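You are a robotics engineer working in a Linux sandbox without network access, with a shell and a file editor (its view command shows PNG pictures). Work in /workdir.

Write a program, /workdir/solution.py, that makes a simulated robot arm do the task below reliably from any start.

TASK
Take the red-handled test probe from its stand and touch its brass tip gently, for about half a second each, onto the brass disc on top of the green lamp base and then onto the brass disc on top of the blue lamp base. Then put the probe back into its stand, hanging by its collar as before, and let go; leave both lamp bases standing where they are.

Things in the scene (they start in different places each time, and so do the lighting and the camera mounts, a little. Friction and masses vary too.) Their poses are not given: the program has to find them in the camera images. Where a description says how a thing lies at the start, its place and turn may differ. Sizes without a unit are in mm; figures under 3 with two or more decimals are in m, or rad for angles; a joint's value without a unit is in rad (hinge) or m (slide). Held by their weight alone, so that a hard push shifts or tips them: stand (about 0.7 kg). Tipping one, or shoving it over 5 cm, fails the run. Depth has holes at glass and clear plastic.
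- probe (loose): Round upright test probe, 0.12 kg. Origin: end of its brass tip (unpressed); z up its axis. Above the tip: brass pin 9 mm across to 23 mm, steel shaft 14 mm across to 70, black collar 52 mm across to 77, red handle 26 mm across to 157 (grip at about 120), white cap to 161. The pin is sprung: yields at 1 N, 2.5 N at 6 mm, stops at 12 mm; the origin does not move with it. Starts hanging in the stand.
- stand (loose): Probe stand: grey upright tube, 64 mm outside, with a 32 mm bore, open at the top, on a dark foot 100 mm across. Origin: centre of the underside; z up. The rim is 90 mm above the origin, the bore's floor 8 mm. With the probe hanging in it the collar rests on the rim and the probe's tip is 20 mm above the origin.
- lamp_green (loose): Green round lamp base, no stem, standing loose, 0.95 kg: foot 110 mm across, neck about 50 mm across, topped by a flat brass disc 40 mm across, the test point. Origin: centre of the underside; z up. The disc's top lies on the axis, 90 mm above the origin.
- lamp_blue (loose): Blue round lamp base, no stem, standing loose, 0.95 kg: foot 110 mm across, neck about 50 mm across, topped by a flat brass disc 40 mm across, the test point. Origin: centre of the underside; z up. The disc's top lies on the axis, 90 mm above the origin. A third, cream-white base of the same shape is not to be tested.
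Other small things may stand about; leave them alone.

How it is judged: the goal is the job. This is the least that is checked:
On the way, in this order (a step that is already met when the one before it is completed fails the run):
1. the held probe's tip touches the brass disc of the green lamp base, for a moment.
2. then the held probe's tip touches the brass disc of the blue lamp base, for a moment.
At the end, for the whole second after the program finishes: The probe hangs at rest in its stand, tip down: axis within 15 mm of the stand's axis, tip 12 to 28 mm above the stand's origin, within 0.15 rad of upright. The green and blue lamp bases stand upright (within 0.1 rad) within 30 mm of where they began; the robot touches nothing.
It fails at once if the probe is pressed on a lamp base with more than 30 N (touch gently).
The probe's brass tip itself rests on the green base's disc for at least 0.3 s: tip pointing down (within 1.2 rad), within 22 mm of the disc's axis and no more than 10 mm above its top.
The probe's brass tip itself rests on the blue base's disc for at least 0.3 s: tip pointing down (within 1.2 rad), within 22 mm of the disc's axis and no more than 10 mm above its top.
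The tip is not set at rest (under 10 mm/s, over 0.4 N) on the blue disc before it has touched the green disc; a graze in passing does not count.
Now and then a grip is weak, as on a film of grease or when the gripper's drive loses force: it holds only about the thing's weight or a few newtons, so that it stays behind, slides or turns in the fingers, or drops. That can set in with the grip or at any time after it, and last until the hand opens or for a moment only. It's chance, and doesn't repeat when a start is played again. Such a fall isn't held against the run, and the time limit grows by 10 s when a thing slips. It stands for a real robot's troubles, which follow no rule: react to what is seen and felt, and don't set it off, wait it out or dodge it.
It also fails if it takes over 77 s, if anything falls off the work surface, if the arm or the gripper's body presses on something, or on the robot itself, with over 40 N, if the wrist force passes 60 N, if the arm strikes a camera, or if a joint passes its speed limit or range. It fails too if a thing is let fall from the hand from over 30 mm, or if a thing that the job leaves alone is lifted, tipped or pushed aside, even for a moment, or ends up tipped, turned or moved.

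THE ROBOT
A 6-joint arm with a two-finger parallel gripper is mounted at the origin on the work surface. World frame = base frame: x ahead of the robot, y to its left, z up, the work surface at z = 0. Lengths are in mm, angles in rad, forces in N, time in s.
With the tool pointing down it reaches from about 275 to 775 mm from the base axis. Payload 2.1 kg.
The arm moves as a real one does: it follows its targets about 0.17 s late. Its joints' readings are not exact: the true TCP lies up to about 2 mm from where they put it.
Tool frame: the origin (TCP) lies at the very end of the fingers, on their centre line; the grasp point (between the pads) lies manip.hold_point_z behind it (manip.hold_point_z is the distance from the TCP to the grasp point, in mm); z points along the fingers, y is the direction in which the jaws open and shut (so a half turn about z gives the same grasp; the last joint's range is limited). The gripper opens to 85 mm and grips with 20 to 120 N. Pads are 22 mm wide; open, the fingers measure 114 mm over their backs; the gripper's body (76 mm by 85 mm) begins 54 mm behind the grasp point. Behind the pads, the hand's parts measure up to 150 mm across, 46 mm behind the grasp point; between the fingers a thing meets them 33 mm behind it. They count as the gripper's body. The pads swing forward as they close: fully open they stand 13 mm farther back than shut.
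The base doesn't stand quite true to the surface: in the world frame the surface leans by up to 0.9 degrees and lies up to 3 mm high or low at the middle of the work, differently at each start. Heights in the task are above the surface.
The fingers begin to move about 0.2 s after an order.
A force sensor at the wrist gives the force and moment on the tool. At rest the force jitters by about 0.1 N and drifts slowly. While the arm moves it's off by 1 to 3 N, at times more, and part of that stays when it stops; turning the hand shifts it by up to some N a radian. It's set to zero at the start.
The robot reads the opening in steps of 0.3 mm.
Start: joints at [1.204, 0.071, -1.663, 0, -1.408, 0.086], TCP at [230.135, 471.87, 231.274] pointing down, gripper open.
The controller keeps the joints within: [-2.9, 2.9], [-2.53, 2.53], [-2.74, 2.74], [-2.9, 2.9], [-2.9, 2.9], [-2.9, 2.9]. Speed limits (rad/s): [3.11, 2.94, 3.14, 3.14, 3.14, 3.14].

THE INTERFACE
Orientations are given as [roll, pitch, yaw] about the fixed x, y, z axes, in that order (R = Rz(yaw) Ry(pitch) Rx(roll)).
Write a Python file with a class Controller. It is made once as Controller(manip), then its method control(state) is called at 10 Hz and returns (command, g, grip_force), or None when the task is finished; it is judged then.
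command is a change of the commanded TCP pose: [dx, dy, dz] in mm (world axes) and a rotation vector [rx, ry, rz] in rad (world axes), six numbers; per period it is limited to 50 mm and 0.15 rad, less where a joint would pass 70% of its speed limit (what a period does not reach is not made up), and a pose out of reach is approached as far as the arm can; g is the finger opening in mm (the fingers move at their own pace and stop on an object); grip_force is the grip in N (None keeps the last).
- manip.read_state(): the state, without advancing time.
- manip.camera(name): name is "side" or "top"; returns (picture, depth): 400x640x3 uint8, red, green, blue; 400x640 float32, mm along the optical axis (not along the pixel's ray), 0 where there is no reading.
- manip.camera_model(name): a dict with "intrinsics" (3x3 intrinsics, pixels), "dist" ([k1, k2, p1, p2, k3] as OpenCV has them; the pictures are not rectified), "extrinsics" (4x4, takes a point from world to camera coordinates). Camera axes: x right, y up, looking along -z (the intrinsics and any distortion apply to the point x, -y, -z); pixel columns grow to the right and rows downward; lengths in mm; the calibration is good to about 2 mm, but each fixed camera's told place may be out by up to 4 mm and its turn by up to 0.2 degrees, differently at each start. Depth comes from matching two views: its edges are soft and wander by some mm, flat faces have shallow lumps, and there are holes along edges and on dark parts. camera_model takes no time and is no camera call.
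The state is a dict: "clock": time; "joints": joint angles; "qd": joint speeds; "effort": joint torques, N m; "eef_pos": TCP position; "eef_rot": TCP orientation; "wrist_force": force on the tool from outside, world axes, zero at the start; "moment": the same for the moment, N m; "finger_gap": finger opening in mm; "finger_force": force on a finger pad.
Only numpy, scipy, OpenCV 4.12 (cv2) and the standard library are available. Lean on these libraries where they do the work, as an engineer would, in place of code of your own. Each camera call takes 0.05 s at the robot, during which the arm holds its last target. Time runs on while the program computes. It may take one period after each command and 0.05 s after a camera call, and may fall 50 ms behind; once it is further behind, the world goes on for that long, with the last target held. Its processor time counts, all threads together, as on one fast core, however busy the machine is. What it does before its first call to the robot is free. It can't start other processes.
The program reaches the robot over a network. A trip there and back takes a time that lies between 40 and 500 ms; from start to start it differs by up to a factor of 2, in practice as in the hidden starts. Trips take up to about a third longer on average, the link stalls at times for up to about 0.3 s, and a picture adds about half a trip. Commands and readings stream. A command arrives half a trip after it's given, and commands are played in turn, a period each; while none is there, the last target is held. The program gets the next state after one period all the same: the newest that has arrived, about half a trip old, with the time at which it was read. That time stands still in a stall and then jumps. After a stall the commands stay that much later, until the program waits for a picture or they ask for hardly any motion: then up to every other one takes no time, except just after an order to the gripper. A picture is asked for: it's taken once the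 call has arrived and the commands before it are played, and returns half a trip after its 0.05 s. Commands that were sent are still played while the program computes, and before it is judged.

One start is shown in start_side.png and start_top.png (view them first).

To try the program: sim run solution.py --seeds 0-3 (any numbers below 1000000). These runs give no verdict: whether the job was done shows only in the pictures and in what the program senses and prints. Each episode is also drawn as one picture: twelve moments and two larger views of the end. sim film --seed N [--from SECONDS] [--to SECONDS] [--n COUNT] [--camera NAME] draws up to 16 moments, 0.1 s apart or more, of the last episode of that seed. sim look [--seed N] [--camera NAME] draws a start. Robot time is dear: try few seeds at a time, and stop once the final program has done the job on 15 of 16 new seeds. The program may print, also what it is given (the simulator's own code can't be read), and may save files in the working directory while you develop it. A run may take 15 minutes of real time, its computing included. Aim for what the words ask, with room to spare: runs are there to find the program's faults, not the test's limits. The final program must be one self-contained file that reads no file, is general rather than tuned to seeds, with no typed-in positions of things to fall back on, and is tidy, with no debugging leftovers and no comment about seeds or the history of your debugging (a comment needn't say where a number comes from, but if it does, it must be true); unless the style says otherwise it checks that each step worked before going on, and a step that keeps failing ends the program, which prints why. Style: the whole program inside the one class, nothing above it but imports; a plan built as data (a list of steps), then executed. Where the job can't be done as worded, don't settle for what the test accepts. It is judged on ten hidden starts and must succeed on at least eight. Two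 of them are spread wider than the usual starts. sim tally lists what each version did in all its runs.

View /workdir/start_side.png

View /workdir/start_top.png

```bash
cd /workdir; ls -la; sim --help; sim run --help; sim look --help; sim film --help; python3 --version; nproc
```

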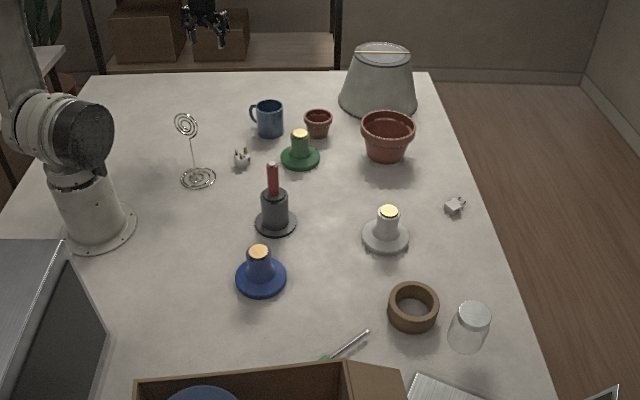

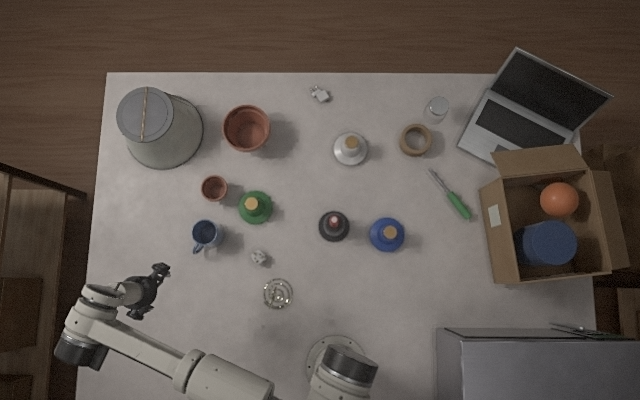

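```text
total 664
drwxr-xr-x  3 agent agent   4096 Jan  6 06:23 .
drwxr-xr-x 23 root  root    4096 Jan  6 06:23 ..
drwxr-xr-x  2 agent agent   4096 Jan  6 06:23 pics
-rw-r--r--  1 agent agent 330837 Jan  1  1970 start_side.png
-rw-r--r--  1 agent agent 331818 Jan  1  1970 start_top.png
usage: sim [-h] {run,look,film,tally} ...

positional arguments:
  {run,look,film,tally}

options:
  -h, --help            show this help message and exit
usage: sim run [-h] [--seeds SEEDS] [--film] program

positional arguments:
  program

options:
  -h, --help     show this help message and exit
  --seeds SEEDS
  --film
usage: sim look [-h] [--seed SEED] [--camera CAMERA]

options:
  -h, --help       show this help message and exit
  --seed SEED
  --camera CAMERA
usage: sim film [-h] [--seed SEED] [--from START] [--to STOP] [--n N]
                [--camera CAMERA]

options:
  -h, --help       show this help message and exit
  --seed SEED
  --from START
  --to STOP
  --n N
  --camera CAMERA
Python 3.13.15
4
```

```bash
cd /workdir; mkdir -p data dev; cat > dev/grab.py <<'E'
import numpy as np, pickle, os, time
class Controller:
    def __init__(s, manip):
        s.m=manip
        d={'hp':manip.hold_point_z,'st':manip.read_state()}
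        for n in ('side','top'):
            d[n]=[manip.camera(n) for _ in range(2)]
            d[n+'_m']=manip.camera_model(n)
            print(manip.read_state()['clock'])
        k=len(os.listdir('/workdir/data'))
        pickle.dump(d,open('/workdir/data/g%02d.pkl'%k,'wb'))
        if k==0: print(d['hp'],d['st'],d['side_m'],d['top_m'],[a for a in dir(manip) if a[0]!='_'])
    def control(s,state):
        return None
E
time sim run dev/grab.py --seeds 0-7; ls data pics; sim tally
```

```text
seed 0: ran (2.21 s)
  peaks (forces smoothed over 0.04 s; joint_speed as a share of its limit): {'wrist_N': 0.02, 'joint_speed': 0.0}
  printed:
    0.3917
    0.8583
    18.700000000000003 {'clock': 0.0, 'joints': array([ 1.20349499e+00,  7.09484496e-02, -1.66373531e+00,  7.26222958e-05,
           -1.40770586e+00,  8.64848314e-02]), 'qd': array([ 3.91026556e-04, -1.94891349e-04, -8.44307070e-04, -1.63673265e-04,
           -4.27025813e-04, -5.63768986e-06]), 'effort': array([-7.94993274e-04, -2.42835933e+01,  2.13514077e+01, -8.52024953e-01,
           -2.05305018e-02,  2.26043617e-02]), 'eef_pos': array([230.04412625, 471.69093304, 230.87100066]), 'eef_rot': array([-3.14159011e+00,  8.00178309e-04,  1.11699834e+00]), 'wrist_force': array([0., 0., 0.]), 'moment': array([-4.39764178e-05, -6.18762248e-04,  3.74295719e-04]), 'finger_force': 0.0, 'finger_gap': 85.425} {'intrinsics': array([[486.73148614,   0.        , 315.79277144],
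           [  0.        , 486.73148614, 195.59705907],
           [  0.        ,   0.        ,   1.        ]]), 'dist': array([-0.14745587,  0.        ,  0.        ,  0.        ,  0.        ]), 'extrinsics': array([[ 9.99958357e-01,  5.21715449e-03,  7.48769292e-03,
            -5.16576934e+02],
           [-9.07631811e-03,  6.54055735e-01,  7.56391906e-01,
            -5.29802613e+01],
           [-9.51155065e-04, -7.56428369e-01,  6.54075851e-01,
            -1.14404523e+03],
           [ 0.00000000e+00,  0.00000000e+00,  0.00000000e+00,
             1.00000000e+00]])} {'intrinsics': array([[458.38258659,   0.        , 321.06525895],
           [  0.        , 458.38258659, 196.06357741],
           [  0.        ,   0.        ,   1.        ]]), 'dist': array([-0.0265648,  0.       ,  0.       ,  0.       ,  0.       ]), 'extrinsics': array([[-5.87819048e-03, -9.99957061e-01, -7.16403359e-03,
             3.39486309e+01],
           [ 9.83695308e-01, -7.07005803e-03,  1.79704078e-01,
            -5.13136465e+02],
           [-1.79747012e-01, -5.99089143e-03,  9.83694628e-01,
            -1.37360610e+03],
           [ 0.00000000e+00,  0.00000000e+00,  0.00000000e+00,
             1.00000000e+00]])} ['Unreachable', 'camera', 'camera_model', 'hold_point_z', 'read_state']
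seed 1: ran (2.15 s)
  peaks (forces smoothed over 0.04 s; joint_speed as a share of its limit): {'wrist_N': 0.03, 'joint_speed': 0.0}
  printed:
    0.3833
    0.8
seed 2: ran (2.27 s)
  peaks (forces smoothed over 0.04 s; joint_speed as a share of its limit): {'wrist_N': 0.03, 'joint_speed': 0.0}
  printed:
    0.4083
    0.9
seed 3: ran (2.38 s)
  peaks (forces smoothed over 0.04 s; joint_speed as a share of its limit): {'wrist_N': 0.02, 'joint_speed': 0.0}
  printed:
    0.45
    1.0167
seed 4: ran (2.16 s)
  peaks (forces smoothed over 0.04 s; joint_speed as a share of its limit): {'wrist_N': 0.03, 'joint_speed': 0.0}
  printed:
    0.3917
    0.8083
seed 5: ran (2.06 s)
  peaks (forces smoothed over 0.04 s; joint_speed as a share of its limit): {'wrist_N': 0.03, 'joint_speed': 0.0}
  printed:
    0.3333
    0.7083
seed 6: ran (2.16 s)
  peaks (forces smoothed over 0.04 s; joint_speed as a share of its limit): {'wrist_N': 0.02, 'joint_speed': 0.0}
  printed:
    0.375
    0.8083
seed 7: ran (2.07 s)
  peaks (forces smoothed over 0.04 s; joint_speed as a share of its limit): {'wrist_N': 0.03, 'joint_speed': 0.0}
  printed:
    0.35
    0.725
8 run
data:
g00.pkl
g01.pkl
g02.pkl
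g03.pkl
g04.pkl
g05.pkl
g06.pkl
g07.pkl

pics:
version 1, dev/grab.py: 8 runs, on seeds 0-7; peak wrist force 0 N, highest fall 0 mm, largest shift of a thing to be left alone 0 mm
The program as it stands hasn't run.

real	0m13.798s
user	0m0.033s
sys	0m0.009s
```

```bash
cd /workdir; cat > dev/view.py <<'E'
import pickle,cv2,numpy as np,glob
ims=[]
for f in sorted(glob.glob('data/g*.pkl')):
    d=pickle.load(open(f,'rb'))
    ims.append(np.hstack([d['side'][0][0],d['top'][0][0]])[:,:,::-1])
cv2.imwrite('pics/a.png',np.vstack(ims[:4]));cv2.imwrite('pics/b.png',np.vstack(ims[4:8]))
E
python3 dev/view.py; python3 -c "import matplotlib; print(matplotlib.__version__)"
```

View /workdir/pics/a.png

View /workdir/pics/b.png

```text
Traceback (most recent call last):
  File "<string>", line 1, in <module>
    import matplotlib; print(matplotlib.__version__)
    ^^^^^^^^^^^^^^^^^
ModuleNotFoundError: No module named 'matplotlib'
```

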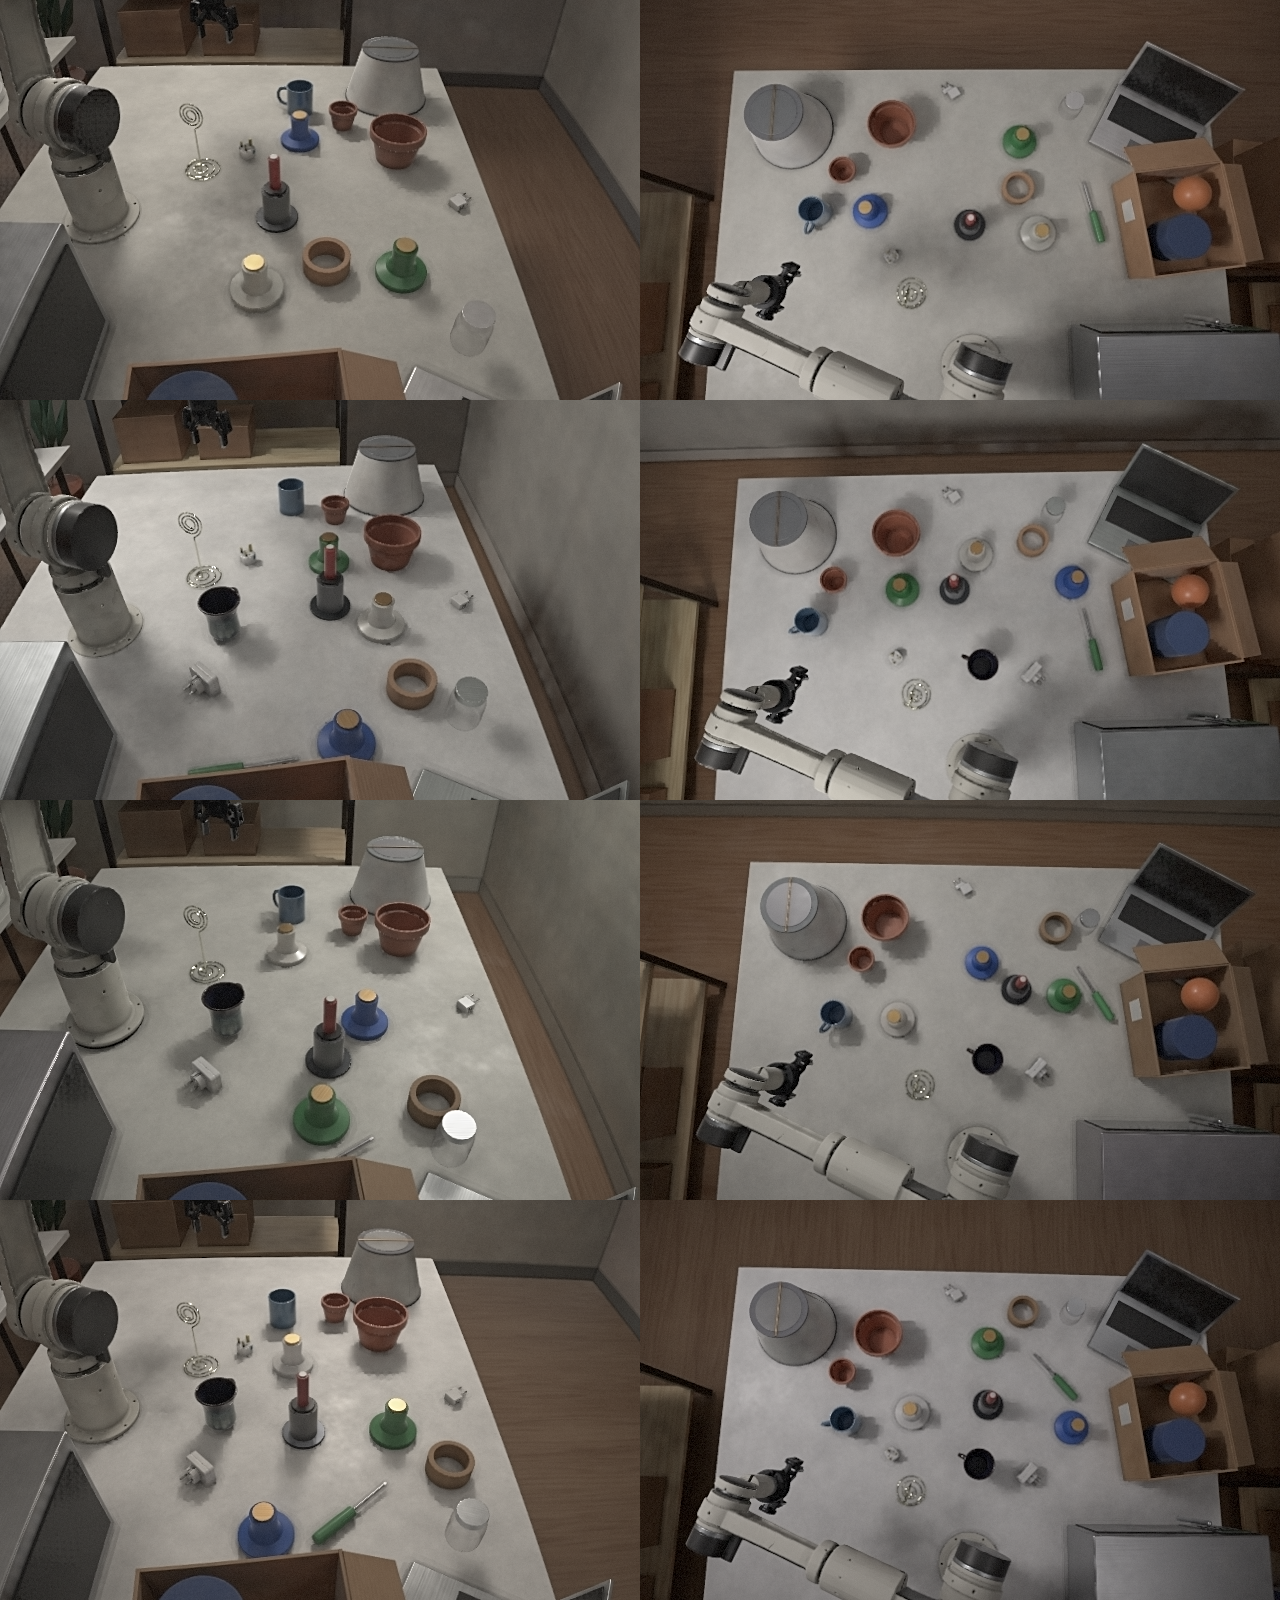

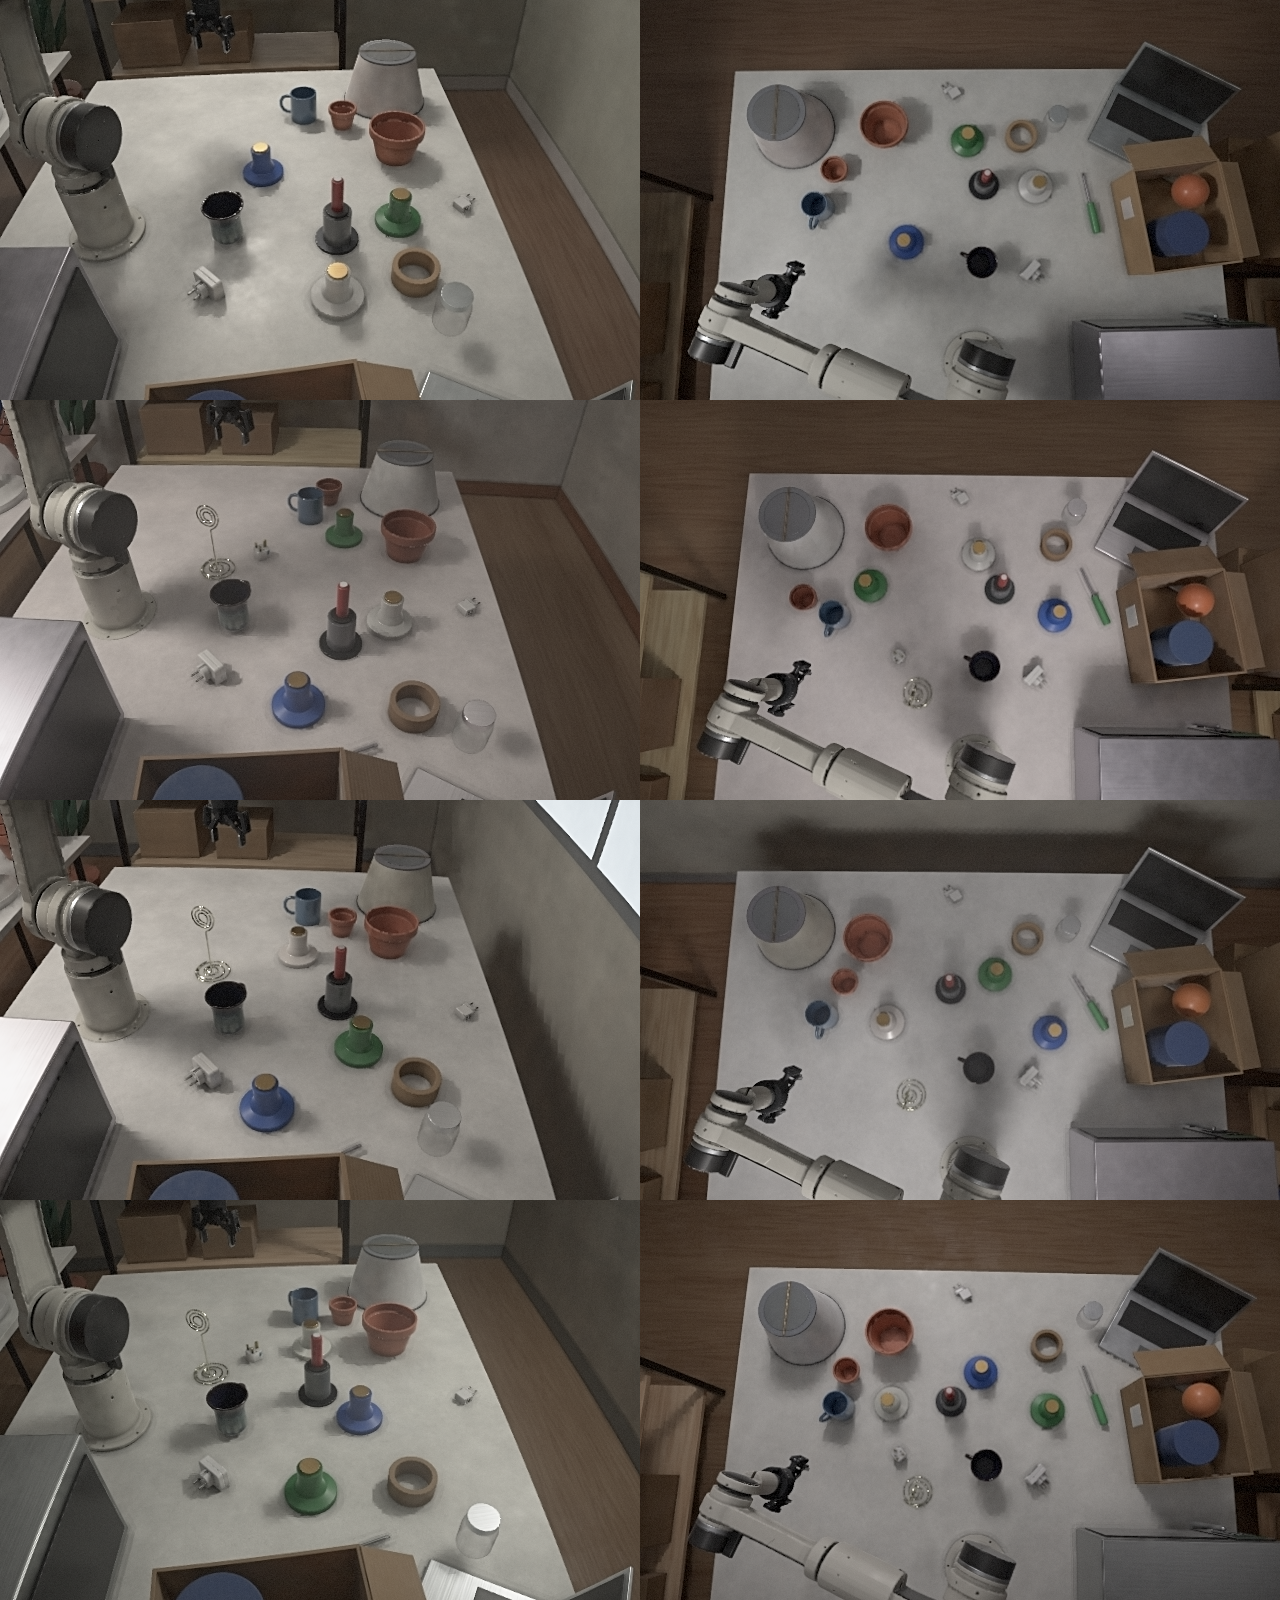

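```bash
cd /workdir; cat > dev/common.py <<'E'
import pickle,cv2,numpy as np,glob
def rays(m):
    u,v=np.meshgrid(np.arange(640.),np.arange(400.))
    p=cv2.undistortPointsIter(np.stack([u,v],-1).reshape(-1,1,2),m['intrinsics'],m['dist'],None,None,(3,20,1e-6)).reshape(400,640,2)
    T=np.linalg.inv(m['extrinsics'])
    r=np.stack([p[...,0],-p[...,1],-np.ones((400,640))],-1)@T[:3,:3].T
    return T[:3,3],r
def cloud(m,d):
    o,r=rays(m); return o+r*d[...,None]
def proj(m,P):
    P=np.asarray(P,float).reshape(-1,3);E=m['extrinsics'];c=(P@E[:3,:3].T+E[:3,3])*[1,-1,-1]
    return cv2.projectPoints(c,np.zeros(3),np.zeros(3),m['intrinsics'],m['dist'])[0].reshape(-1,2)
E
cat > dev/v2.py <<'E'
from common import *
d=pickle.load(open('data/g00.pkl','rb'))
rows=[]
for n,(x0,y0) in (('top',(260,110)),('side',(220,140))):
    im,dp=d[n][0];P=cloud(d[n+'_m'],dp);print(n,rays(d[n+'_m'])[0])
    h=cv2.applyColorMap(np.clip((P[...,2]+10)/180*255,0,255).astype(np.uint8),cv2.COLORMAP_TURBO);h[dp==0]=0
    f=lambda a:cv2.resize(a[y0:y0+165,x0:x0+210],None,fx=4,fy=4,interpolation=cv2.INTER_NEAREST)
    rows.append(np.hstack([f(im[:,:,::-1]),f(h)]))
    print(np.std((d[n][0][1]-d[n][1][1])[(d[n][0][1]>0)&(d[n][1][1]>0)]), np.median(abs(d[n][0][1]-d[n][1][1])), np.std(d[n][0][0].astype(float)-d[n][1][0]))
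cv2.imwrite('pics/a.png',np.vstack(rows))
E
PYTHONPATH=dev python3 dev/v2.py
```

View /workdir/pics/a.png

```text
Traceback (most recent call last):
  File "/workdir/dev/v2.py", line 1, in <module>
    from common import *
  File "/workdir/dev/common.py", line 1, in <module>
    import pickle,cv2,numpy as np,glob
ModuleNotFoundError: No module named 'cv2'
```

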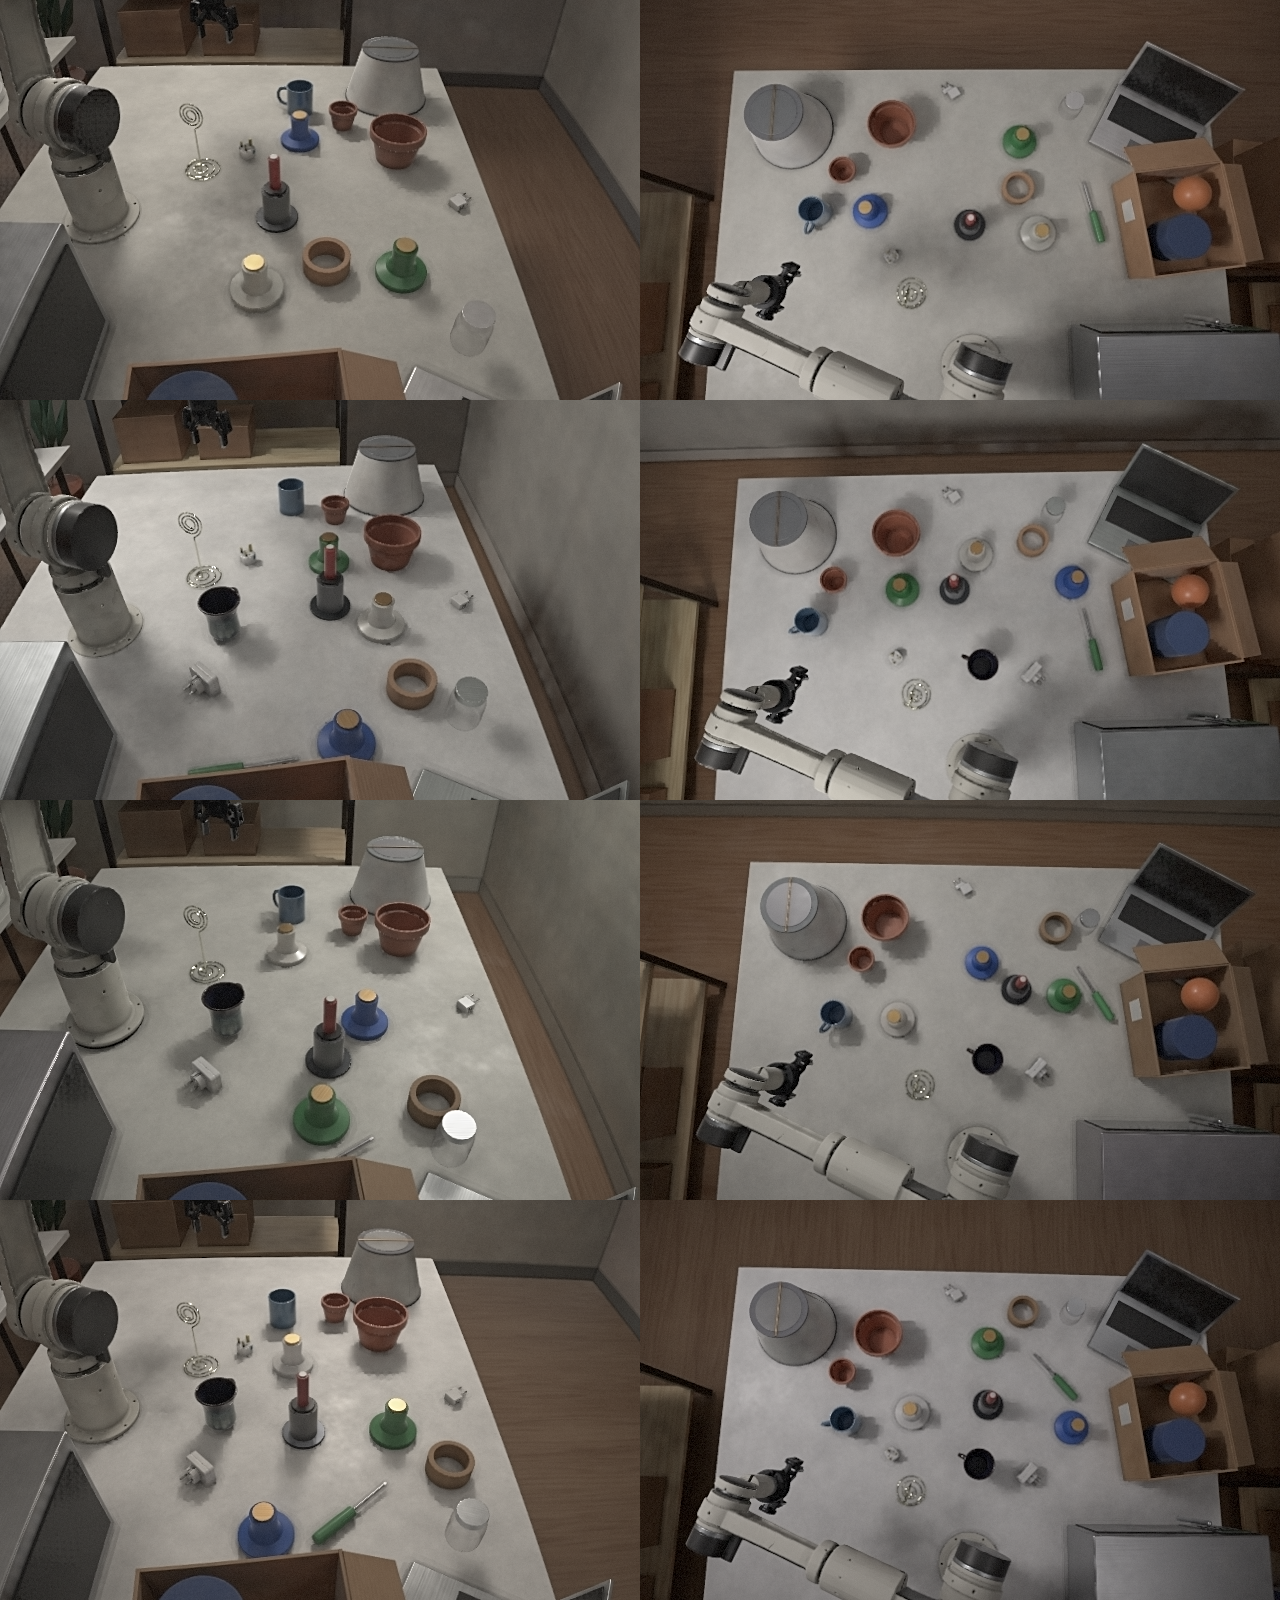

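```bash
cd /workdir; python3 dev/v2.py
```

View /workdir/pics/a.png

```text
top [ 258.06789715   22.09014355 1443.66486574]
8.071067 3.6982422 2.7726577384617257
side [ 514.98639186 -828.04116443  792.23416985]
8.769255 2.8527832 2.568059318256151
```

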